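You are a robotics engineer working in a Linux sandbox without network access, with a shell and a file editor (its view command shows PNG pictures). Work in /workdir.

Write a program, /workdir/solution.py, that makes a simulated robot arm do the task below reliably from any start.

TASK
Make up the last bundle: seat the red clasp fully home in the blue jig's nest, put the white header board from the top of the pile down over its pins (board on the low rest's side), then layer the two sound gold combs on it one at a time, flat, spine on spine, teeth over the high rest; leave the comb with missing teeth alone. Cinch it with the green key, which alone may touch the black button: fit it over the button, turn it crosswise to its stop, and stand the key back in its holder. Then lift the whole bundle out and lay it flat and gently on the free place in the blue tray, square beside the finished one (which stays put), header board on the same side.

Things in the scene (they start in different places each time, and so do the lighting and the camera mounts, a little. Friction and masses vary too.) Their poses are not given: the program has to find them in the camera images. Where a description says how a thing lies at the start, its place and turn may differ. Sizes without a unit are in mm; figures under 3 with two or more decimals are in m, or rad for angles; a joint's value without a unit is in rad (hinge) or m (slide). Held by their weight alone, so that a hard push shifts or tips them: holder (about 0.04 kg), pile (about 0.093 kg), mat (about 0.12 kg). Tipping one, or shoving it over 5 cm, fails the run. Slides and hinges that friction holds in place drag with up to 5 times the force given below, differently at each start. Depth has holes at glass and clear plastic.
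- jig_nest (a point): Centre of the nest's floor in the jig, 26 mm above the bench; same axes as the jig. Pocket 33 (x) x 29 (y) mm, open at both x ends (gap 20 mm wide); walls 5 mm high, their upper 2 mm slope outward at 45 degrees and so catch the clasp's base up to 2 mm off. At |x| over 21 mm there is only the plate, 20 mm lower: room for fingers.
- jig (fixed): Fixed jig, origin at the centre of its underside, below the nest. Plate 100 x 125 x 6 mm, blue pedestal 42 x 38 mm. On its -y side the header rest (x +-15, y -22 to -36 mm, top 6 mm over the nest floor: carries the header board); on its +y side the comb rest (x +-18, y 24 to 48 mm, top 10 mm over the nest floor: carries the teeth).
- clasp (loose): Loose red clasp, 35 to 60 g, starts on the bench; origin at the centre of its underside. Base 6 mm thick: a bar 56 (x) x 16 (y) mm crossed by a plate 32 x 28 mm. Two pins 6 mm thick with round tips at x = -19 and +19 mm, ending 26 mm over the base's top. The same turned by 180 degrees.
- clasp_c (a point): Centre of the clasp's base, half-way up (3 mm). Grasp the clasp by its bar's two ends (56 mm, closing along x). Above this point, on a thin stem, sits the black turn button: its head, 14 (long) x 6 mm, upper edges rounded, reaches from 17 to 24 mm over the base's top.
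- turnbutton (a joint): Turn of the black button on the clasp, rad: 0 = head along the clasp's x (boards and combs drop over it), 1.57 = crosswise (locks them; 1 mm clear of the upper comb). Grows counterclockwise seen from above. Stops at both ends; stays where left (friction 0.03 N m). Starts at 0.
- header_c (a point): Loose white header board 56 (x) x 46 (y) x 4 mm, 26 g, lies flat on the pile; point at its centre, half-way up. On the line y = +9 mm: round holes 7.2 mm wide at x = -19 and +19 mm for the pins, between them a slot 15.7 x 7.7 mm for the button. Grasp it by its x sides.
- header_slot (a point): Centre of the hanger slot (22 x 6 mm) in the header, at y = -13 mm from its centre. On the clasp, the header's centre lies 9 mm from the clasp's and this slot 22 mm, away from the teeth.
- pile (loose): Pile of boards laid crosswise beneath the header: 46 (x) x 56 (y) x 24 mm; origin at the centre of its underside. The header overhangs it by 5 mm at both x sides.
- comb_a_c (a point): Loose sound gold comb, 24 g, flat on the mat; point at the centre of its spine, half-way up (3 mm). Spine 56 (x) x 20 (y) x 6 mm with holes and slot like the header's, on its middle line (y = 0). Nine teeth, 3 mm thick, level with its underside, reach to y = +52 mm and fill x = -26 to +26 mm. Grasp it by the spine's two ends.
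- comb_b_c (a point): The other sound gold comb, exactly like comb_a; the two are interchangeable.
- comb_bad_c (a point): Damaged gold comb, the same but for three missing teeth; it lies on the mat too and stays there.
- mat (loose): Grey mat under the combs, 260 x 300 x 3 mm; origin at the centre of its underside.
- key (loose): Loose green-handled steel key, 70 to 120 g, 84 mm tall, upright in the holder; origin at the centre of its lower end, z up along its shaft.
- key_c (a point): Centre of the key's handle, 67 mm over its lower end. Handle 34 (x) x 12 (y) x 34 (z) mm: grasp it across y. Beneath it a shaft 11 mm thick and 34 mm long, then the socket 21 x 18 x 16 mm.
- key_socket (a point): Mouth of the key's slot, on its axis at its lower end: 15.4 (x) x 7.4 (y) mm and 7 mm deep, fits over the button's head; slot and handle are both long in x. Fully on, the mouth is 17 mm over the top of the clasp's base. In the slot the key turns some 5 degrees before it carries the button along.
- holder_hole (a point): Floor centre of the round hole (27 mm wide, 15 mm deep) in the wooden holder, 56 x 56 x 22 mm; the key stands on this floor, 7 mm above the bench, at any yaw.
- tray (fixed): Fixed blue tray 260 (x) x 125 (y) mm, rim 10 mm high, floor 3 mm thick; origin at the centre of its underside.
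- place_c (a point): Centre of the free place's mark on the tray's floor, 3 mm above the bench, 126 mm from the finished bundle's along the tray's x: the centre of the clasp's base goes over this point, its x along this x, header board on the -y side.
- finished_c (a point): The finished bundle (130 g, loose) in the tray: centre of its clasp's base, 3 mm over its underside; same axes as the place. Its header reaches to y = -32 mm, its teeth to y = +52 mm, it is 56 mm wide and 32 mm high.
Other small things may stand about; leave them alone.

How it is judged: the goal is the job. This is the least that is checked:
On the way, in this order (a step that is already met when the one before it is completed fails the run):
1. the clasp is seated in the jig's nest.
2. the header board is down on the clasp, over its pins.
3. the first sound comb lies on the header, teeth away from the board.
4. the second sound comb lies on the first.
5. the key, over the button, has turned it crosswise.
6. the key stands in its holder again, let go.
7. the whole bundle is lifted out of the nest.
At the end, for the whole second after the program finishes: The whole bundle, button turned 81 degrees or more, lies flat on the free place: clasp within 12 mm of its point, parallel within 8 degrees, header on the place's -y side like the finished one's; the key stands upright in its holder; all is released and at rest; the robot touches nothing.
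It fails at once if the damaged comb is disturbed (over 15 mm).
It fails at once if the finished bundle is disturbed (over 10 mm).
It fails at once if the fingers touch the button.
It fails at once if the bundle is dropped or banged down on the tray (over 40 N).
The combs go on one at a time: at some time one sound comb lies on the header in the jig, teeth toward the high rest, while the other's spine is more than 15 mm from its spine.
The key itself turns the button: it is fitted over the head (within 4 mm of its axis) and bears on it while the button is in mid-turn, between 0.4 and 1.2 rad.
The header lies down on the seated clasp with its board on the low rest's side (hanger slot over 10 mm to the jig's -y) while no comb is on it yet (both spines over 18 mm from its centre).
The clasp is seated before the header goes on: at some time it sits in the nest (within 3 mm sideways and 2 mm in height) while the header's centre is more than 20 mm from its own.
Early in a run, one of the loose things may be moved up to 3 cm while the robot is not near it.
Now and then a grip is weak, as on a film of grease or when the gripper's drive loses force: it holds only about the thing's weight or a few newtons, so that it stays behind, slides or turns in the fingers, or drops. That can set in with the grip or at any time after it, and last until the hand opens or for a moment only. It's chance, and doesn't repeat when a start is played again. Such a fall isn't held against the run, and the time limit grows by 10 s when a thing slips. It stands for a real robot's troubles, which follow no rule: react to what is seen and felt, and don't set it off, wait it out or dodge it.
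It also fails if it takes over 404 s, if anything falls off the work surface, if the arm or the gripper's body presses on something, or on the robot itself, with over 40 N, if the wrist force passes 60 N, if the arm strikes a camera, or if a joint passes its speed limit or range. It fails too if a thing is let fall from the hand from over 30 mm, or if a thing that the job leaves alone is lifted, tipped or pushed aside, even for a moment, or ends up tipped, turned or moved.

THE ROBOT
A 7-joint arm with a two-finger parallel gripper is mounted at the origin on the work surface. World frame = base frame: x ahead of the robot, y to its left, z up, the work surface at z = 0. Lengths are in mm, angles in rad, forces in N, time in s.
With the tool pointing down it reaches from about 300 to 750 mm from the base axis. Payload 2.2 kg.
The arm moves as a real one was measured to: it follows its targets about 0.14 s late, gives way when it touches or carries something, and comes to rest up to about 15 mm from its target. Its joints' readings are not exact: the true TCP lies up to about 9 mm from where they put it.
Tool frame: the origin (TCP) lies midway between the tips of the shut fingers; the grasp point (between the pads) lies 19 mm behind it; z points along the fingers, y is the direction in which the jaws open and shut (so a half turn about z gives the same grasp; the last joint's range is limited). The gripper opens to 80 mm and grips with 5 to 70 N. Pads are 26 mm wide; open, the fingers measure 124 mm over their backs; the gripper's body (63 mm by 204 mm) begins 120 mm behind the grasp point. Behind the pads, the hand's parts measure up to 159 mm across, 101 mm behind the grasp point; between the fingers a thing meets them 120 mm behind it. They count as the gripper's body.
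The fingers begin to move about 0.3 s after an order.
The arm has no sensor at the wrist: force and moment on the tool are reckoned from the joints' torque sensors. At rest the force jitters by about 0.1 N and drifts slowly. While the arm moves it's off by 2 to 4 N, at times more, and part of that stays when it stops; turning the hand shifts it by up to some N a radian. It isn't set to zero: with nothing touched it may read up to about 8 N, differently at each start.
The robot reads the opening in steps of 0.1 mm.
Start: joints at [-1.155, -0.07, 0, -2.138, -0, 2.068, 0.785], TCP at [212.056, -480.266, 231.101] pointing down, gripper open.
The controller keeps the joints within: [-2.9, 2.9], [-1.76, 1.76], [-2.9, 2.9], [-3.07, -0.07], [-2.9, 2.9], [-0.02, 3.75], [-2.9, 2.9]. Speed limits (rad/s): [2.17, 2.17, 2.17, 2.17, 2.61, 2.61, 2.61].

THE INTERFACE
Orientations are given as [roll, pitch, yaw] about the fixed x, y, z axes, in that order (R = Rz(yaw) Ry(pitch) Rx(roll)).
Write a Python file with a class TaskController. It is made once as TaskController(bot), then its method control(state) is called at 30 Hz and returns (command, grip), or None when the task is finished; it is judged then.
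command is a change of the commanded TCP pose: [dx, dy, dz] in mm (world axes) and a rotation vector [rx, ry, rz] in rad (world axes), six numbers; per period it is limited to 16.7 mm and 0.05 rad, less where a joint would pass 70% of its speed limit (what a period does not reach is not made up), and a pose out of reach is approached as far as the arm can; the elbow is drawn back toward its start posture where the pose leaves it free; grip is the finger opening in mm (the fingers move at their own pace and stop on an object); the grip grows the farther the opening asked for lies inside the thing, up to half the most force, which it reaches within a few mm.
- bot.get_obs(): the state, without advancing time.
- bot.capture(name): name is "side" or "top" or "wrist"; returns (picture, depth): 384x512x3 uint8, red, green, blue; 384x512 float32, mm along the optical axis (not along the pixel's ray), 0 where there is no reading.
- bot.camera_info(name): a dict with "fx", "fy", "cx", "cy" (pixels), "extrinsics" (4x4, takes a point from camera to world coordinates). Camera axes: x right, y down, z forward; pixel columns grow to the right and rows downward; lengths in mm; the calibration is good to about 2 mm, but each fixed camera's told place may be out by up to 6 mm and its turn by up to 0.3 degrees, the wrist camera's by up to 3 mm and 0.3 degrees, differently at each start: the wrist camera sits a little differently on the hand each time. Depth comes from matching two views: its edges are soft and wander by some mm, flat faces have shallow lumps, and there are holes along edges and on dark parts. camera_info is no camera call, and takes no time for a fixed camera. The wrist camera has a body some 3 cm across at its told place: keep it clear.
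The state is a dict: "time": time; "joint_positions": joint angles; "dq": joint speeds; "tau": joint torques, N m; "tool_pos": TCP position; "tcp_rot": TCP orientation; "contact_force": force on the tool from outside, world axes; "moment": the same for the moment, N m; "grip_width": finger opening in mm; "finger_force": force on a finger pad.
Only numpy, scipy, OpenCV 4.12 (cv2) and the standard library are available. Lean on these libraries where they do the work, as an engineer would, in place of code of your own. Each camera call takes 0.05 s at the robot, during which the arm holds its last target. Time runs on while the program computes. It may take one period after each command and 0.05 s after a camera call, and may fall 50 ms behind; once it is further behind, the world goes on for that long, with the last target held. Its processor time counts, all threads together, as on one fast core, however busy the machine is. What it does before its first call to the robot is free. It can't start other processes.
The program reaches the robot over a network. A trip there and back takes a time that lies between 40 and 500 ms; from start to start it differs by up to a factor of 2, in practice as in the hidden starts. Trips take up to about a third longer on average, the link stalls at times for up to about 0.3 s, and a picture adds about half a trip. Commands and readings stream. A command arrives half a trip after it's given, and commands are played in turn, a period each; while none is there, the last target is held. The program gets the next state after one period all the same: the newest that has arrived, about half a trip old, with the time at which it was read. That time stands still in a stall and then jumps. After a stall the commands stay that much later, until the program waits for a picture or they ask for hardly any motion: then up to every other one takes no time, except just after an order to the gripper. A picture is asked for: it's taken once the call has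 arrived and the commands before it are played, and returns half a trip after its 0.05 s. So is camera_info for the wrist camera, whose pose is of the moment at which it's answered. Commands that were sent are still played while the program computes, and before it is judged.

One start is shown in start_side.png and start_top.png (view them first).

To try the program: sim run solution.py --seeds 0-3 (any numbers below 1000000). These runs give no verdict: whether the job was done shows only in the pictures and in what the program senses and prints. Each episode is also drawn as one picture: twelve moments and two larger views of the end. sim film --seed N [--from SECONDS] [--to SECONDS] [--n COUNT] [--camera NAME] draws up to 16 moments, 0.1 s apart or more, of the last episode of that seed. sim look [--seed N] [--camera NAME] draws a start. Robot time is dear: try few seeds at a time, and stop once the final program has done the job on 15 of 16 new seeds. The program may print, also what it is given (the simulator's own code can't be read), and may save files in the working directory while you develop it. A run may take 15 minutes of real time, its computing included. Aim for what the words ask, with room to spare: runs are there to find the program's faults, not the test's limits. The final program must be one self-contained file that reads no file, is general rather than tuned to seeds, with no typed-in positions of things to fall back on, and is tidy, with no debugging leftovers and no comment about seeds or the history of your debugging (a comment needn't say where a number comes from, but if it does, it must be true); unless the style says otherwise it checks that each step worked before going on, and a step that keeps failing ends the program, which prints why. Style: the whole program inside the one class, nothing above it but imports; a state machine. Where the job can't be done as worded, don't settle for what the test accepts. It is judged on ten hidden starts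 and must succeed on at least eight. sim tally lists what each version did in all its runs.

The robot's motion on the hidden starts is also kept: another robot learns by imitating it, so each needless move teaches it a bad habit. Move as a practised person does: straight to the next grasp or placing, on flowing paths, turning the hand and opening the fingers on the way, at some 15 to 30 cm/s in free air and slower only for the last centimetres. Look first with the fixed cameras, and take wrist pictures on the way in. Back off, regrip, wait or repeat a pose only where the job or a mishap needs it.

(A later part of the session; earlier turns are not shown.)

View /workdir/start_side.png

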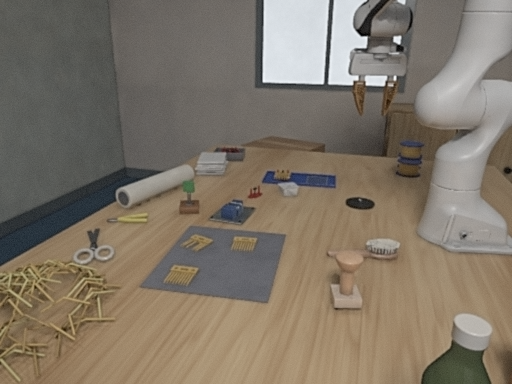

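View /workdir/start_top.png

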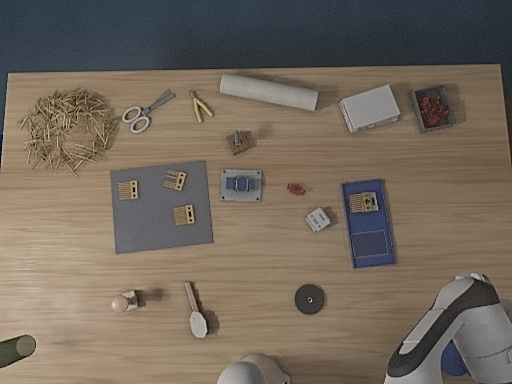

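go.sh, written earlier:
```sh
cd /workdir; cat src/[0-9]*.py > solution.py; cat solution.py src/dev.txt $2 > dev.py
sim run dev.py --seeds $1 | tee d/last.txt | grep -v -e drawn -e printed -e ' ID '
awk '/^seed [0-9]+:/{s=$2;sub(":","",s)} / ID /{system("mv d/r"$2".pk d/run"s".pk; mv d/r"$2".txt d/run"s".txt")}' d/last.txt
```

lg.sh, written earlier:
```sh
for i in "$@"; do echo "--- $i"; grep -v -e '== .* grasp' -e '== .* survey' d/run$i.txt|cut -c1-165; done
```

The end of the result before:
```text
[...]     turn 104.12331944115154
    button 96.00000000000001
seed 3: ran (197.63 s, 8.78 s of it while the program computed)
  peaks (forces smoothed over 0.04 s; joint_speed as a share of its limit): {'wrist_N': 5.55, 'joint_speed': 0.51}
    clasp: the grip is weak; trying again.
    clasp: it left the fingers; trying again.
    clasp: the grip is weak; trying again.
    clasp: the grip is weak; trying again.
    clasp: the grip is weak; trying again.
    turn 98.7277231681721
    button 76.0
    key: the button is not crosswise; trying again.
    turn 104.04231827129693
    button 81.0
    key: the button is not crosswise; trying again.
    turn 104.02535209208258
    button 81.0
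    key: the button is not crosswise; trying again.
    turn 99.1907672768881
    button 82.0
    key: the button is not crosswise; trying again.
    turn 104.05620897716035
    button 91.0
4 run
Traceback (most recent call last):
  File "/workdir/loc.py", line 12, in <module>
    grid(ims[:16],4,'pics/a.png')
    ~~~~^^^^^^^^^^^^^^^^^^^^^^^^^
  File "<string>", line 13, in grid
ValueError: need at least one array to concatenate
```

```bash
cd /workdir; cat > bt.py <<'E'
from vt2 import *
ims=[]
for n in sys.argv[1:]:
    D=load(n);seen={}
    for f in D['F']:
        if f[6]=='approach' and f[1]=='bundle' and f[4]>seen.get(f[0],[0]*5)[4]:seen[f[0]]=f
    for f in seen.values():
        v=C.make_view(*D['V'][f[0]]);print(n,f[4],np.degrees(C.button_turn(v,f[3])));ims.append(overlay(v,[(f[1],f[3])],60,480))
grid(ims[:16],4,'pics/a.png')
E
python3 bt.py 0 1 2 3; bash lg.sh 0 | tail -32; bash lg.sh 3 | head -50; ls -t pics | head -5
```

View /workdir/pics/a.png

```text
0 0.9789473684210527 106.0
1 0.9272727272727272 31.0
2 0.8 96.00000000000001
3 0.9454545454545454 76.0
3 0.9454545454545454 81.0
3 0.9818181818181818 81.0
3 0.9818181818181818 82.0
3 0.8727272727272727 91.0
47.2 == second comb insert w 52.7 f 35 firm [428.7  77.2  77.3]
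51.3    lower [ 0.5 -0.1  0.   0.1 -0.1 -0. ] [ 0.3 -0.3  3.4  0.1 -0.3 -0.1] over lowest 3.4 dF [-1.8 -0.4  1.5] trim [-1.1  0.7 -0.2] lag 0.48
51.3 == second comb release w 52.7 f 35 firm [430.1  76.8  44.6]
51.7 == key approach w 52.7 f 35 firm [430.1  76.8  44.6]
54.6    fit 9 key 0.73 [572.   59.4   9.8  -0.1  -0.1 164.4] d [-0.2  0.7  2.8  0.1  0.1 -2. ] inhand [  5.7  -1.5 111.2] dq 0.003
54.6    fit 9 key 0.41 [574.6  57.6   9.8   0.1  -0.  159.6] d [ 2.4 -1.1  2.8 -0.   0.1  1.2] inhand [  8.7  -0.2 111.2] dq 0.003
54.6    fit 9 key 0.73 [571.8  59.5   9.8  -0.1  -0.1 164.3] d [-0.5  0.7  2.8  0.1  0.   1.9] inhand [  5.5  -1.5 111.1] dq 0.003
54.6    fit 9 key 0.67 [572.2  58.    9.7  -0.   -0.  170.5] d [-0.1 -0.8  2.7  0.   0.   0.1] inhand [  6.2  -0.1 111.3] dq 0.003
54.6    fit 9 key 0.67 [572.4  58.7   9.7   0.   -0.  174.5] d [ 0.2 -0.   2.7 -0.   0.   0. ] inhand [  6.3  -0.9 111.2] dq 0.003
56.7 == key carry w 33.8 f 0 closing [571.4  59.6  61.6]
59.0    fit 10 plate 0.99 [431.1  76.9   2.2   0.3  -0.4 -16.7] d [ 0.9 -0.7  0.4  0.  -0.   0. ] inhand [  2.8   0.8 123.5] dq 0.002
59.0    fit 10 key 0.77 [428.5  77.4  74.    0.1  -0.5 163.3] d [-0.8 -0.7  0.1  0.1  0.5  0. ] inhand [ 0.1  0.9 51.7] dq 0.002
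59.0 == key insert w 10.1 f 35 firm [428.6  78.3 125.7]
61.0    lower [-0.5  0.   8.7  0.  -0.  -0.1] [ 0.1 -0.6  3.1  0.1 -0.2 -0.1] over lowest 3.1 dF [-0.8 -2.6  4.2] trim [-0.5  0.3  0.5] lag 0.46
61.0 == key turn w 10.1 f 35 firm [430.9  77.  102.5]
65.9 == key carry w 10.1 f 35 firm [429.9  76.6 103.4]
68.2    fit 11 holder 0.92 [570.7  59.2   2.7  -0.3  -0.1  -1.8] d [-1.4 -0.2 -0.1  0.  -0.  -1.8] inhand [ 0.5 -0.3 97.2] dq 0.002
68.2    fit 11 key 0.80 [570.2  59.2  48.2   0.1  -0.1 -97.7] d [-1.   0.7 -0.   0.5 -0.2  0. ] inhand [ 0.4 -0.9 51.7] dq 0.002
68.2 == key insert w 10.1 f 35 firm [571.1  58.7  99.9]
70.6    lower [-1.  -0.4 10.3  0.   0.  -0. ] [ 0.4  0.1  3.6  0.1 -0.2 -0. ] over lowest 3.6 dF [0.2 1.3 4.4] trim [-0.2  0.3  0.3] lag 0.46
70.6 == key release w 10.1 f 35 firm [571.8  58.9  61.6]
71.1 == bundle approach w 10.1 f 35 firm [571.8  58.9  61.6]
73.4    fit 12 bundle 0.98 [429.1  77.6  28.3  -0.   -0.  -14.4] d [-0.2  0.9  0.  -0.  -0.  -0.2] inhand [-0.8 -1.8 51.8] dq 0.004
75.5 == bundle carry w 70.0 f 0 closing [428.8  76.6  30.2]
78.6    fit 13 mark 0.86 [ 383.6 -229.1    4.7   -0.5    0.1   -2.6] d [ 1.5 11.3  1.7 -0.  -0.  -0.6] inhand [16.6  1.2 49.5] dq 0.021
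78.6    fit 13 bundle 0.87 [ 381.5 -244.5   52.    -0.5   -0.    -2. ] d [-0.3  0.1 -0.2 -0.5 -0.   0. ] inhand [ 1.1 -0.3  2.2] dq 0.021
78.6 == bundle insert w 53.7 f 35 firm [ 381.8 -245.7   54.2]
81.1    lower [-0.7  0.2 16.8 -0.   0.  -0.1] [ 1.3 -0.6  3.7 -0.  -0.2 -0.1] over lowest 3.7 dF [-2.5  0.4  3.4] trim [-0.  -0.5 -0.8] lag 0.46
81.1 == bundle release w 53.7 f 35 firm [ 384.8 -235.8    7.1]
83.3    fit 14 bundle 0.89 [ 383.9 -234.6    5.3   -0.1   -0.    -2.8] d [-0.6  0.7  0.8 -0.1 -0.   0. ] inhand [-0.1  0.4 51.5] dq 0.008
83.3 == bundle done w 70.0 f 0 firm [ 383.5 -234.5   56.8]
mount [  79.    -8.9 -184. ]
--- 3
0.2 == clasp approach w 80.5 f 0 closing [ 212.  -480.2  231.3]
5.4    fit 1 clasp 0.84 [ 674.9 -243.7    4.3    0.1    0.1   86.3] d [-0.3  1.7  4.3 -0.1  0.1 -1.4] inhand [19.9  9.  51.2] dq 0.018
7.8    lower [-2.6  1.7 24.2  0.1  0.2 -0.3] [ 0.1 -0.1  5.1 -0.1  0.  -0.1] over lowest 5.1 dF [-1.9 -0.3  2.5] trim [-0.2 -0.8 -0.1] lag 0.54
8.5 == clasp carry w 74.0 f 0 closing [ 675.6 -243.9    4.4]
9.0 == clasp put_back w 50.9 f 15 firm [ 674.3 -243.8    4.1]
9.2 == clasp recover w 49.0 f 0 weak [ 673.4 -241.5   12.2]
9.6 == clasp approach w 47.0 f 0 weak [ 652.5 -199.8   46.8]
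11.4    fit 2 clasp 0.80 [ 670.9 -222.1    3.7    0.1    0.    67.2] d [-0.4  0.3 -0.4  0.   0.1  0.5] inhand [ -4.6 -20.4  67. ] dq 0.004
13.4 == clasp carry w 74.0 f 0 closing [ 670.5 -221.5    4.5]
14.2 == clasp put_back w 47.7 f 27 closing [ 668.6 -218.    13. ]
18.4    lower [-44.2  89.   -0.    0.3  -0.2 -17.3] [ 0.3  0.8  0.4  0.3 -0.1  0. ] over lowest 0.4 dF [ 2.1 -1.1  0.1] trim [ 0.3 -0.6 -0.3] lag 0.53
19.0 == clasp approach w 47.7 f 27 weak [ 671.3 -221.3    5. ]
20.8    fit 3 clasp 0.69 [ 672.6 -220.8    3.6    0.1    0.    67.1] d [-0.6  0.9 -0.4  0.   0.1  0.3] inhand [ 0.3 -1.5 67.4] dq 0.002
20.8    fit 3 clasp 0.71 [ 673.  -220.9    3.9    0.     0.    65.8] d [-0.1  0.8 -0.2 -0.   0.1  7. ] inhand [ 0.8 -1.5 67.1] dq 0.002
20.8    fit 3 clasp 0.75 [ 672.6 -220.8    3.7    0.1    0.    67. ] d [-0.6  0.9 -0.3  0.   0.1  4.3] inhand [ 0.3 -1.5 67.3] dq 0.002
20.8    fit 3 clasp 0.75 [ 672.6 -220.8    3.8    0.1    0.    67.1] d [-0.6  0.9 -0.2  0.   0.1 -3.6] inhand [ 0.3 -1.5 67.2] dq 0.002
20.8    fit 3 clasp 0.72 [ 673.6 -221.4    3.9    0.     0.    69.9] d [ 0.4  0.3 -0.1 -0.   0.  -4.9] inhand [ 1.5 -1.3 67.1] dq 0.002
22.9 == clasp carry w 74.0 f 0 closing [ 672.6 -220.2    5.2]
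23.8 == clasp put_back w 47.6 f 25 closing [ 669.4 -214.    17.4]
27.6    lower [-33.7  67.3  -0.1   0.3  -0.2 -13.1] [ 0.3  0.6  0.7  0.2 -0.1 -0. ] over lowest 0.7 dF [-0.6 -1.9 -1.7] trim [ 0.2 -0.7 -0.2] lag 0.53
28.1 == clasp approach w 47.6 f 25 weak [ 672.8 -220.2    5.1]
29.8    fit 4 clasp 0.91 [ 673.3 -219.4    3.4    0.1    0.    67.3] d [-0.   0.3 -0.5  0.   0.1  0.6] inhand [-0.  -1.  67.8] dq 0.001
31.8 == clasp carry w 74.0 f 0 closing [ 673.4 -218.8    4.9]
32.6 == clasp put_back w 47.6 f 26 closing [ 671.8 -215.4   13.5]
36.4    lower [-30.1  59.6   1.    0.2  -0.2 -11.7] [ 0.3  0.7  0.8  0.2 -0.1 -0. ] over lowest 0.8 dF [-1.7 -0.3  1.2] trim [ 0.2 -0.5 -0.1] lag 0.52
36.8 == clasp approach w 47.6 f 26 weak [ 673.6 -218.7    4.9]
38.7    fit 5 clasp 0.76 [ 673.7 -217.7    3.7    0.1    0.    66.9] d [-0.4  0.7 -0.5  0.   0.1  0.2] inhand [-0.4 -1.  67.5] dq 0.004
38.7    fit 5 clasp 0.73 [ 674.1 -217.9    3.6    0.     0.    64.8] d [-0.   0.5 -0.6 -0.   0.   6. ] inhand [ 0.1 -1.  67.6] dq 0.004
38.7    fit 5 clasp 0.78 [ 673.7 -217.7    3.7    0.1    0.    66.8] d [-0.5  0.6 -0.6  0.   0.1  4.1] inhand [-0.4 -1.  67.6] dq 0.004
38.7    fit 5 clasp 0.80 [ 673.7 -217.7    3.6    0.1    0.    67.1] d [-0.4  0.7 -0.7  0.   0.1 -3.6] inhand [-0.3 -1.  67.7] dq 0.004
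38.7    fit 5 clasp 0.82 [ 674.  -217.8    3.8    0.1    0.    68.2] d [-0.1  0.6 -0.5 -0.   0.1 -6.5] inhand [-0.  -1.  67.5] dq 0.004
40.7 == clasp carry w 74.0 f 0 closing [ 674.1 -217.     5.6]
43.6    fit 6 jig 0.86 [509.9 102.3   2.8  -0.   -0.7   2.7] d [5.7 2.2 2.8 0.  0.  0.7] inhand [-2.6 -5.1 50.9] dq 0.002
43.6    fit 6 jig 0.58 [ 509.7  110.1    2.4    0.     0.7 -177.4] d [ 5.5 10.   2.4  0.   0.   0.6] inhand [-10.3  -5.2  51.3] dq 0.002
43.6    fit 6 clasp 0.91 [506.5 100.1  52.5   0.8   0.1   1.4] d [ 1.6  0.8  0.6  0.7  0.1 -0.6] inhand [-0.5 -1.7  1.2] dq 0.002
43.6 == clasp insert w 47.6 f 24 weak [504.9  99.5  53.7]
45.8    lower [-0.4 -0.2 11.3 -0.  -0.1 -0.3] [ 0.5  0.3  3.1  0.  -0.2 -0. ] over lowest 3.1 dF [-2.2  0.4  3.1] trim [-0.2  0.1  0. ] lag 0.52
45.8 == clasp release w 47.6 f 26 weak [508.4 102.   29.6]
47.9    fit 7 clasp 0.77 [508.2 101.3  28.7   0.1  -0.1   2.5] d [ 0.3 -0.5 -0.5  0.1 -0.1  0.5] inhand [ 0.8  0.3 50.9] dq 0.002
47.9    fit 7 clasp 0.65 [508.2  99.5  28.9   0.    0.   -3.3] d [ 0.2 -2.3 -0.3  0.   0.   2.7] inhand [ 2.7  0.4 50.7] dq 0.002
47.9    fit 7 clasp 0.98 [508.2 101.4  28.8   0.1  -0.1   2. ] d [ 0.3 -0.4 -0.5  0.1 -0.1  4. ] inhand [ 0.8  0.3 50.8] dq 0.002
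47.9    fit 7 clasp 0.93 [508.2 101.5  28.8   0.1  -0.1   3.5] d [ 0.3 -0.3 -0.4  0.1 -0.1 -2.5] inhand [ 0.7  0.3 50.8] dq 0.002
47.9    fit 7 clasp 0.62 [508.3  99.8  28.8   0.1  -0.1   7.4] d [ 0.4 -2.  -0.4  0.1 -0.1 -2.6] inhand [ 2.3  0.3 50.8] dq 0.002
47.9 == header approach w 74.0 f 0 weak [508.5 102.2  79.6]
50.3    fit 8 header 0.89 [507.1 -94.3  26.9   0.   -0.    4.6] d [-0.1 -1.6  2.9  0.  -0.   0.6] inhand [-2.3  5.  31.6] dq 0.008
52.1 == header carry w 70.0 f 0 closing [507.  -97.   26.7]
54.7    fit 9 jig 0.93 [508.5 102.2   2.5  -0.   -0.8   2.7] d [ 0.3 -0.  -0.3  0.   0.  -0. ] inhand [-2.1 -0.9 75. ] dq 0.003
54.7    fit 9 header 0.75 [507.3 102.6  77.7   0.2  -0.    2.9] d [-0.4 -0.1 -0.   0.2 -0.1  0.1] inhand [-2.6  0.4 -0.2] dq 0.003
54.7 == header insert w 47.8 f 31 firm [507.8 100.   77.5]
a.png
film_19_3.png
film_19_2.png
film_19_1.png
film_19_0.png
```

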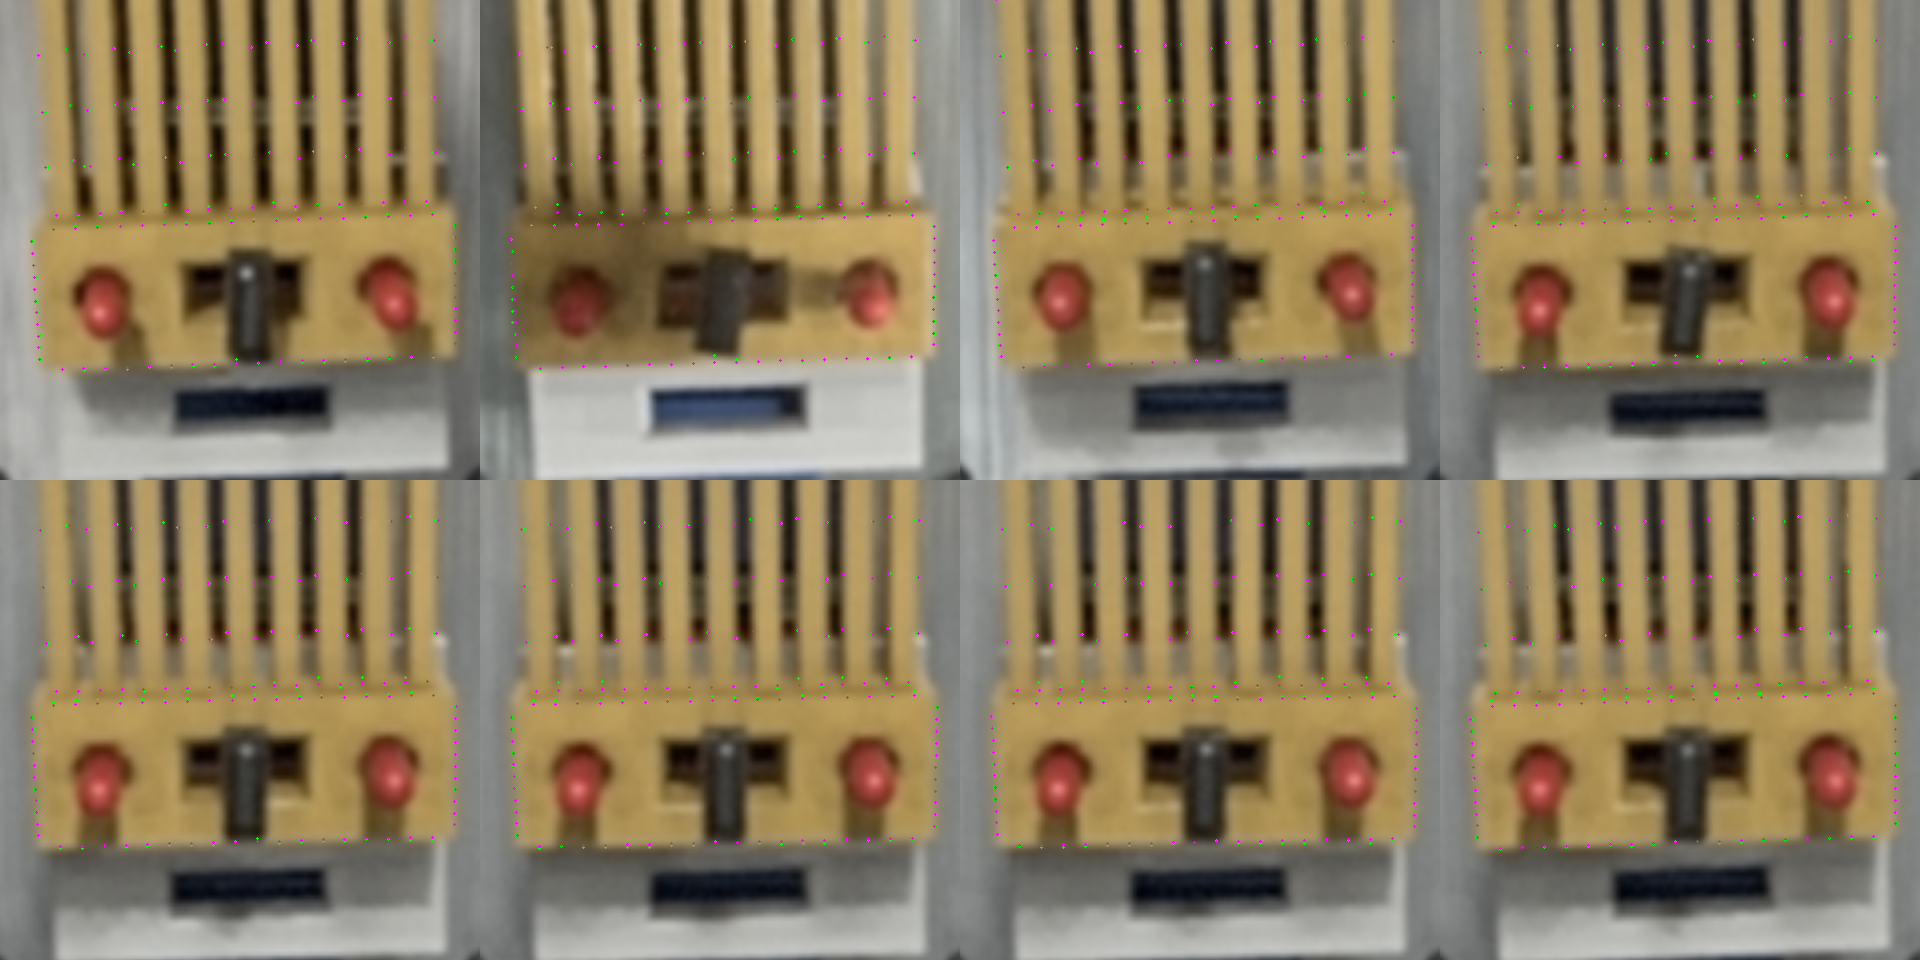

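```bash
cd /workdir; cat > tn.py <<'E'
from vt2 import *
for n in sys.argv[1:]:
    D=load(n);L=D['L'];E=D['E']
    for e,e2 in list(zip(E,E[1:])):
        if e[2]=='turn':
            jy=C.yaw_of([f for f in D['F'] if f[1]=='plate'][-1][3]);w=lambda a:np.degrees(C.wrap(a-jy-1.2,np.pi)+1.2)
            print(n,' '.join('%.1f/%.1f/%.2f/%.1f'%(w(L[k-15][1][3]),w(L[k][0]['tcp_rot'][2]),L[k][0]['tau'][6],L[k][0]['grip_width']) for k in range(e[0]+50,e2[0]+16,6)));print()
E
python3 tn.py 0 1 2 3; grep insert d/run3.txt; python3 - <<'E'
from vt2 import *
acc={};ims=[]
for n in range(4):
    D=load(n);seen={}
    for f in D['F']:
        if f[4]>seen.get(f[:2],[0]*5)[4]:seen[f[:2]]=f
    c=0
    for f in seen.values():
        v=C.make_view(*D['V'][f[0]])
        if f[1] in('jig','plate'):edge_res(v,f[1],f[3],acc)
        if f[1]=='key' and c<3:c+=1;ims.append(overlay(v,[(g[1],g[3]) for g in seen.values() if g[0]==f[0]],70,480,C.project(v,C.apply(f[3],[0,0,45]))[0]))
show_res(acc);grid(ims,3,'pics/a.png')
E
```

View /workdir/pics/a.png

View /workdir/pics/film_19_0.png

```text
0 65.2/61.3/0.08/10.1 78.8/72.3/0.17/10.1 90.1/86.9/0.36/10.1 95.5/93.7/0.32/10.1 96.3/95.7/0.20/10.1 97.4/96.5/0.26/10.1 98.4/97.6/0.25/10.1 99.1/98.5/0.31/10.1 99.6/99.1/0.27/10.1 100.6/99.9/0.28/10.1 101.5/100.6/0.34/10.1 102.2/101.5/0.22/10.1 103.0/102.3/0.33/10.1 103.7/103.1/0.28/10.1 104.6/103.6/0.24/10.1 105.3/104.4/0.18/10.1 105.8/105.4/0.32/10.1 104.7/105.6/0.92/10.1 99.2/101.8/1.06/10.1

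1 64.9/59.7/0.12/10.2 78.6/71.1/0.05/10.2 89.9/84.8/0.28/10.2 95.2/91.7/0.01/10.2 96.1/95.3/-0.01/10.2 97.1/96.1/0.05/10.2 98.2/97.0/0.00/10.2 98.8/98.2/0.11/10.2 99.2/98.4/0.02/10.2 100.0/99.1/-0.01/10.2 101.1/100.2/-0.11/10.2 96.9/99.6/0.88/10.2 93.4/94.2/0.70/10.1

2 65.2/62.3/-0.52/10.1 78.9/75.1/-0.33/10.1 90.1/86.7/-0.26/10.1 95.5/94.6/-0.34/10.1 96.4/96.1/-0.31/10.1 97.4/96.9/-0.20/10.1 98.4/98.0/-0.19/10.1 99.1/98.9/-0.28/10.1 100.2/99.5/-0.42/10.1 101.2/100.7/-0.35/10.1 101.7/101.4/-0.20/10.1 102.6/102.1/-0.20/10.1 103.6/103.1/-0.36/10.1 104.5/104.0/-0.46/10.1 105.3/104.9/-0.34/10.1 106.0/105.6/-0.37/10.1 104.9/105.6/0.72/10.1 99.2/100.2/0.26/10.1

3 65.3/46.4/-0.46/10.1 78.9/68.7/-0.35/10.1 90.2/78.7/-0.49/10.1 95.6/86.5/-0.33/10.1 96.4/93.7/-0.31/10.1 97.4/95.8/-0.47/10.1 98.5/96.6/-0.48/10.1 99.2/97.8/-0.45/10.1 99.2/98.7/-0.40/10.1 99.3/98.8/-0.46/10.1 100.2/99.0/-0.42/10.1 101.2/99.7/-0.43/10.1 97.3/100.6/-0.41/10.1 93.8/99.3/0.53/10.1

3 97.2/96.7/-0.38/10.1 98.3/97.2/-0.34/10.1 99.1/98.6/-0.37/10.1 99.8/98.9/-0.35/10.1 100.3/99.6/-0.32/10.1 101.4/100.2/-0.43/10.1 101.9/101.1/-0.44/10.1 102.4/101.8/-0.39/10.1 103.4/102.6/-0.45/10.1 104.1/103.3/-0.53/10.1 104.8/104.2/-0.43/10.1 105.8/105.2/-0.37/10.1 106.5/106.0/-0.45/10.1 102.6/104.2/0.38/10.1 99.1/104.2/0.38/10.1

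3 97.6/96.3/-0.30/10.0 98.6/97.3/-0.31/10.0 99.1/98.9/-0.35/10.0 99.5/99.5/-0.39/10.0 100.5/100.2/-0.40/10.0 101.5/101.0/-0.32/10.0 102.6/101.7/-0.30/10.0 103.2/102.2/-0.39/10.0 103.9/103.6/-0.43/10.0 104.8/103.9/-0.38/10.0 105.3/105.0/-0.44/10.1 106.3/105.8/-0.39/10.1 104.9/106.1/0.32/10.1 99.1/102.3/0.35/10.1

3 97.6/97.1/-0.31/10.1 98.6/98.1/-0.35/10.1 99.1/98.9/-0.28/10.1 100.0/99.2/-0.34/10.1 101.0/99.8/-0.31/10.1 101.7/101.1/-0.38/10.1 101.1/101.6/0.59/10.1 94.7/97.7/0.43/10.1

3 97.5/96.9/-0.38/10.1 98.5/97.9/-0.35/10.1 99.1/98.8/-0.33/10.1 100.1/99.5/-0.34/10.1 101.1/100.2/-0.30/10.1 101.6/101.2/-0.36/10.1 102.7/101.9/-0.37/10.1 103.3/102.8/-0.32/10.1 104.2/103.6/-0.41/10.1 104.9/104.4/-0.34/10.1 105.9/105.0/-0.44/10.1 106.4/105.7/-0.42/10.1 100.2/104.1/0.45/10.1

43.6 == clasp insert w 47.6 f 24 weak [504.9  99.5  53.7]
54.7 == header insert w 47.8 f 31 firm [507.8 100.   77.5]
64.8 == first comb insert w 47.8 f 32 firm [507.9 100.3  78.6]
77.1 == second comb insert w 48.0 f 35 firm [508.6 101.1  77.7]
87.2 == key insert w 10.1 f 35 firm [508.6 103.6 127.8]
96.3 == key insert w 10.1 f 35 firm [649.4 100.1  99.9]
108.5 == key insert w 10.0 f 35 firm [509.1 101.3 127.1]
117.0 == key insert w 10.1 f 35 firm [649.3  99.6 100.4]
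129.6 == key insert w 10.0 f 35 firm [509.  100.9 127. ]
138.2 == key insert w 10.0 f 35 firm [649.1  99.7 100.9]
150.9 == key insert w 10.1 f 35 firm [509.5 101.1 125.9]
158.3 == key insert w 10.1 f 35 firm [649.1  99.3  99.9]
170.8 == key insert w 10.1 f 35 firm [508.9 100.1 126.5]
179.3 == key insert w 10.1 f 35 firm [649.7  98.  100.7]
190.9 == bundle insert w 52.9 f 35 firm [ 525.1 -416.8   53.5]
jig o -1.0 -1.0 4 [-0.13  0.21  0.05] [0.09 0.17 0.07]
jig o -1.0 1.0 5 [-0.09 -0.05  0.03] [0.08 0.13 0.03]
jig o 1.0 -1.0 6 [-0.22  0.27  0.16] [0.29 0.08 0.08]
jig o 1.0 1.0 4 [-0.05 -0.1   0.03] [0.05 0.07 0.04]
jig x -49.0 6.0 8 [0.37] [0.17]
jig x -18.0 36.0 8 [0.1] [0.13]
jig x -15.0 32.0 6 [0.23] [0.18]
jig x 15.0 32.0 6 [-0.25] [0.24]
jig x 18.0 36.0 8 [-0.22] [0.18]
jig x 49.0 6.0 8 [-0.09] [0.2]
jig y -57.5 6.0 6 [0.08] [0.15]
jig y -36.0 32.0 6 [-0.23] [0.17]
jig y -22.0 32.0 6 [0.21] [0.69]
jig y 24.0 36.0 5 [0.35] [0.55]
jig y 48.0 36.0 8 [-0.08] [0.15]
jig y 65.6 6.0 8 [0.08] [0.16]
plate o -1.0 0 22 [-0.11  0.02  0.02] [0.09 0.28 0.07]
plate o 1.0 0 22 [-0.25  0.06  0.02] [0.37 0.26 0.08]
plate x -49.0 6.0 22 [0.21] [0.27]
plate x 49.0 6.0 22 [0.01] [0.26]
plate y -57.5 6.0 18 [0.17] [0.35]
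plate y 65.6 6.0 18 [-0.16] [0.41]
```

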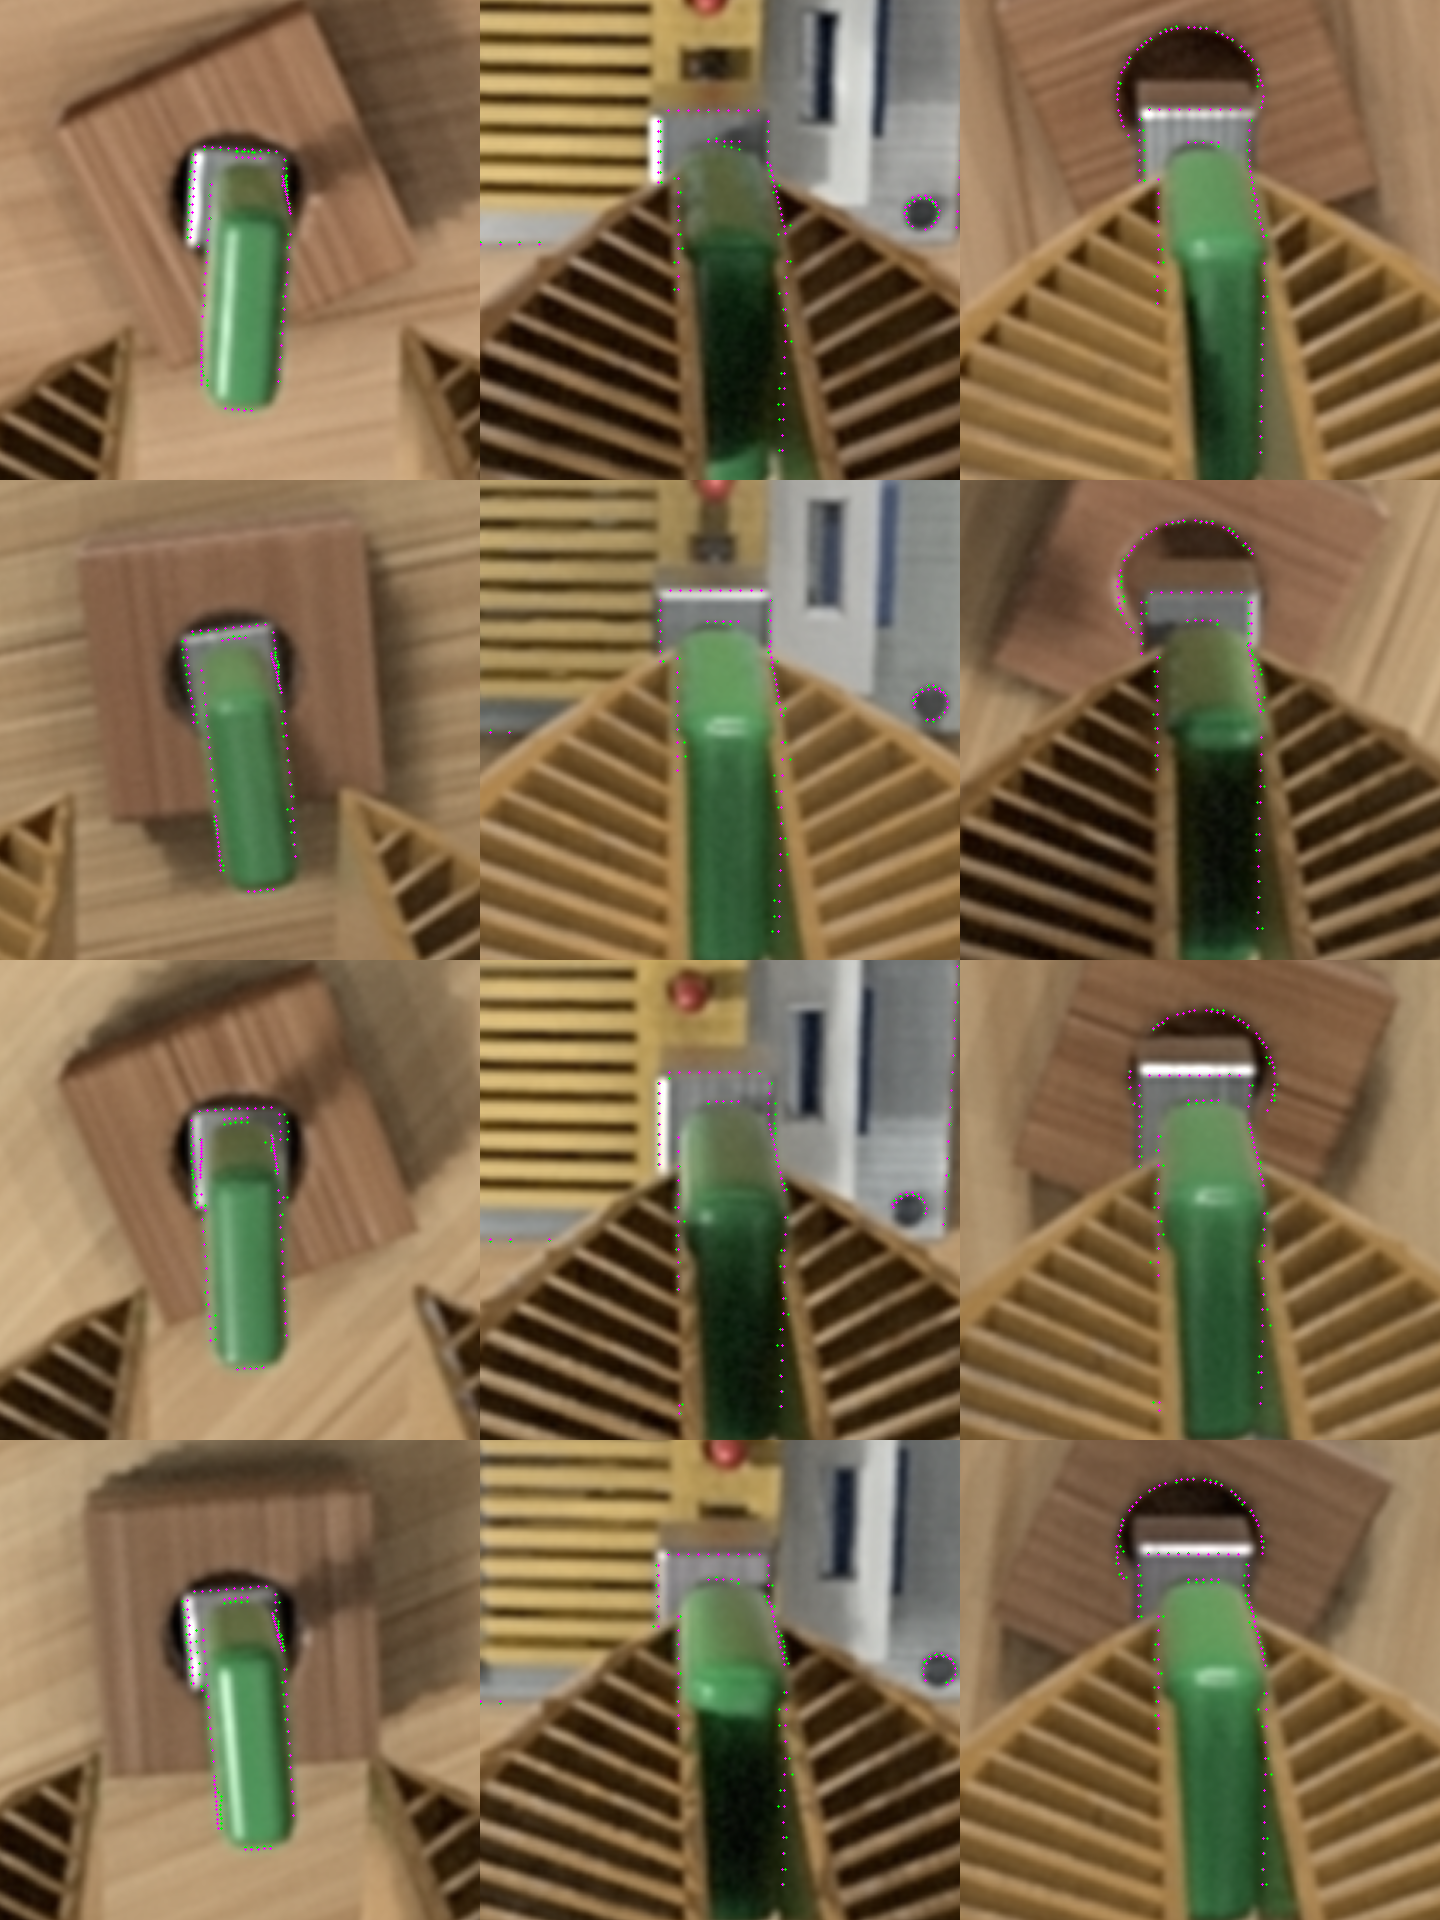

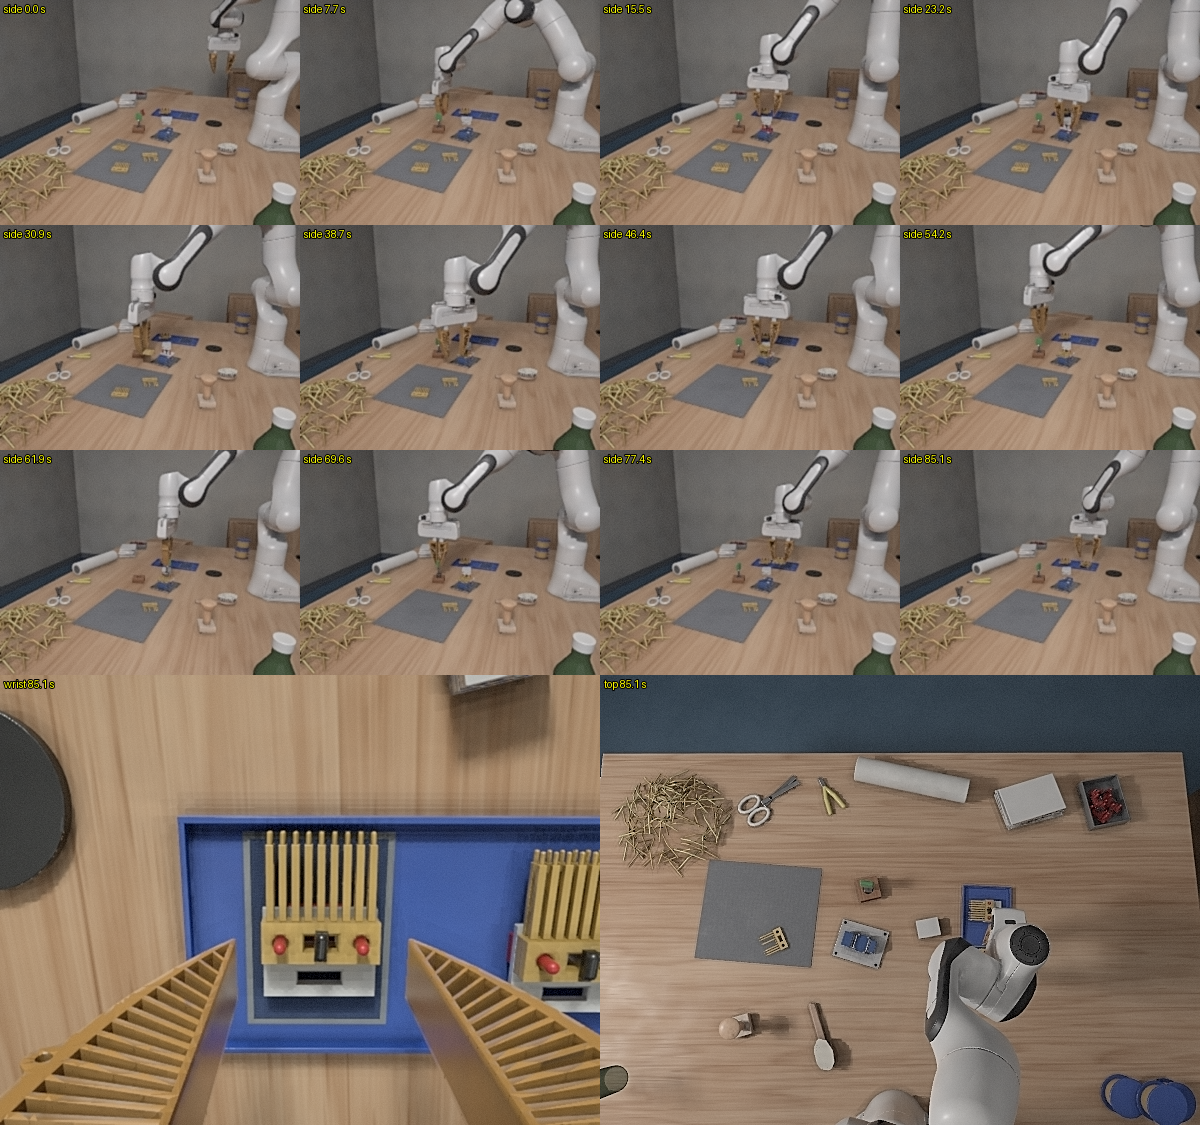

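```bash
cd /workdir; python3 - <<'E'
from ed import *
method('button_turn','''
    def button_turn(self, view, bundle):
        """The button's angle: that at which its outline best parts the colourless head from the gold around it."""
        colour = np.clip(view.tones[..., 1:].sum(2), 0, 0.4)
        rim = np.array([(x, y) for x in np.linspace(-0.9, 0.9, 15) for y in (-1, 1)]
                       + [(x, y) for x in (-1, 1) for y in np.linspace(-0.7, 0.7, 5)])
        shifts = np.mgrid[-3:3.1:0.5, -3:3.1:0.5].reshape(2, -1).T[:, None]

        def contrast(angle):
            head = bundle @ self.pose([0, 0, 27.5], angle)
            inside, outside = (self.sample(colour, self.project(view, self.apply(head, rim @ np.diag(half)[:2]))[0] + shifts)
                               for half in ([6.0, 2.2, 0], [8.6, 3.7, 0]))
            return (outside - inside).mean(1).max()

        return max(np.radians(np.arange(-10, 105)), key=contrast)
''')
rep("self.step.width - 9,","self.step.width - 11,");rep("FIRM_FORCE = 30.0 ","FIRM_FORCE = 20.0 ")
rep("period=np.pi, weight=0.45, opening=74)","period=np.pi, weight=0.45, opening=74, top=32)")
rep("part[2, 3] + self.step.top + 30, 55)","part[2, 3] + self.step.top + 26, 55)")
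rep("top=22, weight=1.2, aside=-5)","top=32, weight=1.2, aside=-6)")
rep('''        things = np.vstack([self.skyline, pins, key])
''','''        # A load is lifted straight out of its own place, in case it stays behind.
        place = [self.picked_from[:3, 3] + [0, 0, min(self.step.top, 25)]] if loaded else []
        things = np.vstack([self.skyline, pins, key, *place])
''')
rep('(box(-10.2, 10.2, -8.7, 8.7), 14, 16, steel, "top")','(box(-10.3, 10.3, -8.7, 8.7), 0, 16, steel, "outline")')
rep('''        if step.target == "jig":
            self.calibrate''','''        if step.part == "key":
            self.held[1, 3] *= 0.4                  # glints on the socket mislead, and the pads centre it anyway
        if step.target == "jig":
            self.calibrate''')
rep("if self.button < np.radians(83):","if self.button < np.radians(82):")
E
python3 bt.py 0 1 2 3
cat > x_turn.txt <<'E'
    def state_turn(self):
        start = self.aim + (self.now["tool_pos"][2] - 0.5 - self.aim[2]) * self.UP
        key = self.hand_pose(start) @ self.held
        def about_key(aim):
            return np.r_[self.apply(self.pose(key[:3, 3], aim[3] - start[3]), start[:3] - key[:3, 3])[:2], aim[2:]]
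        Y=np.array([0,0,0,1,0]);swing=np.radians(85)*Y
        yield from self.follow(map(about_key, self.blend([(start - self.aim, 0, 0.4), (swing, 0, 1.8),(np.radians(35)*Y,1.3,3)])))
        yield from self.wrist_view(.3)
        yield from self.follow(map(about_key, self.blend([(-np.radians(25)*Y, 0, 1.2)])))
        return self.next_step("carry")
E
bash go.sh 3-6 x_turn.txt; python3 tn.py 3 4 5 6; python3 bt.py 3 4 5 6
```

```text
0 0.9789473684210527 79.0
1 0.9272727272727272 76.0
2 0.8 80.0
3 0.9454545454545454 69.0
3 0.9454545454545454 99.0
3 0.9818181818181818 99.0
3 0.9818181818181818 100.0
3 0.8727272727272727 77.0
seed 3: ran (105.78 s, 4.14 s of it while the program computed)
  peaks (forces smoothed over 0.04 s; joint_speed as a share of its limit): {'wrist_N': 7.52, 'joint_speed': 0.57}
    button 80.0
    key: the button is not crosswise; trying again.
    button 102.0
seed 4: ran (94.43 s, 8.02 s of it while the program computed)
  peaks (forces smoothed over 0.04 s; joint_speed as a share of its limit): {'wrist_N': 10.39, 'joint_speed': 0.56}
    key: the grip is weak; trying again.
    key: it left the fingers; trying again.
    bundle: it is not where it was; trying again.
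    button 103.0
seed 5: ran (88.49 s, 3.57 s of it while the program computed)
  peaks (forces smoothed over 0.04 s; joint_speed as a share of its limit): {'wrist_N': 11.82, 'joint_speed': 0.51}
    key: the grip is weak; trying again.
    key: it left the fingers; trying again.
    button 99.0
seed 6: ran (109.47 s, 4.88 s of it while the program computed)
  peaks (forces smoothed over 0.04 s; joint_speed as a share of its limit): {'wrist_N': 11.78, 'joint_speed': 0.55}
    key: it stopped 13 mm short of its seat; trying again.
    button -3.0000000000000004
    key: the button is not crosswise; trying again.
    button 83.0
4 run
3 63.7/53.1/-0.35/10.1 76.1/66.9/-0.44/10.1 84.6/77.5/-0.35/10.1 88.5/83.6/-0.35/10.1 91.3/88.8/-0.41/10.1 94.2/91.7/-0.44/10.1 97.0/94.9/-0.43/10.1 99.9/97.3/-0.35/10.1 102.7/100.4/-0.38/10.1 105.5/103.0/-0.44/10.1 108.4/105.1/-0.38/10.1 111.2/109.0/-0.41/10.1 114.0/111.2/-0.56/10.2 116.8/114.3/-0.47/10.2 119.0/116.2/-0.53/10.3 119.9/119.1/-0.61/10.3 120.0/119.1/-0.59/10.3 120.0/119.4/-0.56/10.3 118.6/119.4/0.38/10.3 113.9/118.0/0.20/10.3 106.8/114.4/0.22/10.3 100.0/102.9/0.45/10.1 95.8/99.8/0.36/10.1 95.0/96.2/0.37/10.1

3 143.7/139.0/-0.30/10.1 156.1/150.6/-0.12/10.1 -15.4/-17.9/-0.12/10.1 -11.5/-12.5/-0.23/10.1 -8.6/-9.5/-0.28/10.1 -5.8/-6.8/-0.17/10.1 -3.0/-4.7/-0.20/10.1 -0.1/-1.6/-0.29/10.1 2.7/0.9/-0.34/10.1 5.6/4.0/-0.30/10.1 8.4/5.7/-0.19/10.1 11.2/9.6/-0.33/10.1 14.1/11.8/-0.24/10.1 16.9/15.3/-0.22/10.1 19.0/17.7/-0.24/10.1 19.9/19.9/-0.30/10.1 20.0/19.9/-0.29/10.1 20.0/19.9/-0.38/10.1 18.7/19.9/-0.18/10.1 14.0/18.6/0.59/10.1 6.9/15.1/0.52/10.1 -0.0/6.0/0.50/10.1 -4.1/1.7/0.49/10.1 -5.0/-3.7/0.46/10.1

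4 63.7/64.3/-0.13/10.1 76.1/78.0/-0.00/10.1 84.7/85.3/-0.04/10.1 88.6/88.6/-0.15/10.1 91.4/91.7/-0.02/10.1 94.2/94.1/-0.09/10.1 97.1/96.4/-0.11/10.1 99.9/99.8/-0.08/10.1 102.7/103.1/-0.10/10.1 105.6/106.0/-0.03/10.1 108.4/108.4/-0.07/10.1 111.3/111.0/-0.13/10.1 114.1/114.1/-0.23/10.2 116.9/116.9/-0.29/10.2 119.1/118.6/-0.28/10.2 120.0/119.3/-0.31/10.2 120.0/119.3/-0.32/10.2 120.0/119.6/0.09/10.2 118.7/117.3/0.51/10.2 114.0/111.6/0.65/10.2 106.9/104.7/0.68/10.1 100.0/98.9/0.79/10.1 95.9/96.5/0.74/10.1 95.0/95.6/0.79/10.1

5 63.7/64.5/1.43/10.1 76.1/76.5/1.31/10.1 84.6/85.0/1.15/10.1 88.6/88.9/1.19/10.1 91.4/91.8/1.04/10.1 94.2/94.3/0.85/10.1 97.1/97.3/1.04/10.1 99.9/100.1/0.76/10.1 102.7/103.0/1.27/10.1 105.6/105.7/1.23/10.1 108.4/108.5/0.68/10.1 111.2/111.2/0.96/10.1 114.1/113.1/0.61/10.1 116.9/116.0/0.81/10.2 119.0/118.3/0.74/10.2 119.9/119.3/0.63/10.2 120.0/119.3/0.63/10.2 120.0/119.6/0.54/10.2 118.7/117.6/1.58/10.2 114.0/113.1/1.78/10.1 106.9/106.4/1.81/10.1 100.0/100.1/1.80/10.1 95.9/96.3/1.52/10.1 95.0/95.7/1.90/10.1

6 63.8/68.1/-1.78/10.2 76.2/79.2/-1.97/10.3 84.7/85.6/-1.80/10.3 88.7/89.0/-2.09/10.3 91.5/91.9/-2.00/10.1 94.3/94.9/-1.96/10.1 97.1/97.9/-1.88/10.1 100.0/100.8/-1.89/10.1 102.8/104.5/-2.08/10.1 105.7/107.3/-1.79/10.1 108.5/109.7/-2.03/10.1 111.3/112.5/-1.79/10.1 114.2/114.5/-1.91/10.1 117.0/118.0/-2.12/10.1 119.1/119.5/-1.88/10.1 120.0/120.0/-1.68/10.1 120.1/120.0/-1.76/10.1 120.1/119.6/-1.14/10.1 118.8/116.2/-1.08/10.1 114.1/110.1/-0.97/10.1 107.0/104.6/-1.37/10.1 100.1/98.7/-1.19/10.1 96.0/95.5/-1.23/10.1 95.1/95.0/-1.54/10.1

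6 60.8/65.9/-2.07/10.1 73.2/76.6/-2.10/10.1 81.7/82.5/-1.93/10.1 85.6/85.4/-1.94/10.1 88.5/89.2/-2.20/10.1 91.3/92.0/-1.94/10.1 94.1/94.8/-2.05/10.1 97.0/97.2/-2.06/10.1 99.8/100.5/-2.07/10.1 102.6/103.3/-1.88/10.1 105.5/105.3/-1.98/10.1 108.3/108.8/-2.03/10.1 111.1/111.2/-1.95/10.1 113.9/114.2/-2.16/10.1 116.1/115.8/-2.04/10.2 117.0/116.5/-2.19/10.2 117.1/116.5/-2.27/10.2 117.1/116.5/-1.24/10.2 115.7/113.5/-1.32/10.1 111.0/107.3/-1.19/10.1 103.9/100.8/-0.81/10.1 97.1/95.9/-1.25/10.1 92.9/93.1/-1.35/10.1 92.1/92.6/-1.20/10.1

3 0.9818181818181818 80.0
3 0.9636363636363636 102.0
4 0.8 103.0
5 0.9454545454545454 99.0
6 0.968421052631579 -3.0000000000000004
6 0.9272727272727272 83.0
```

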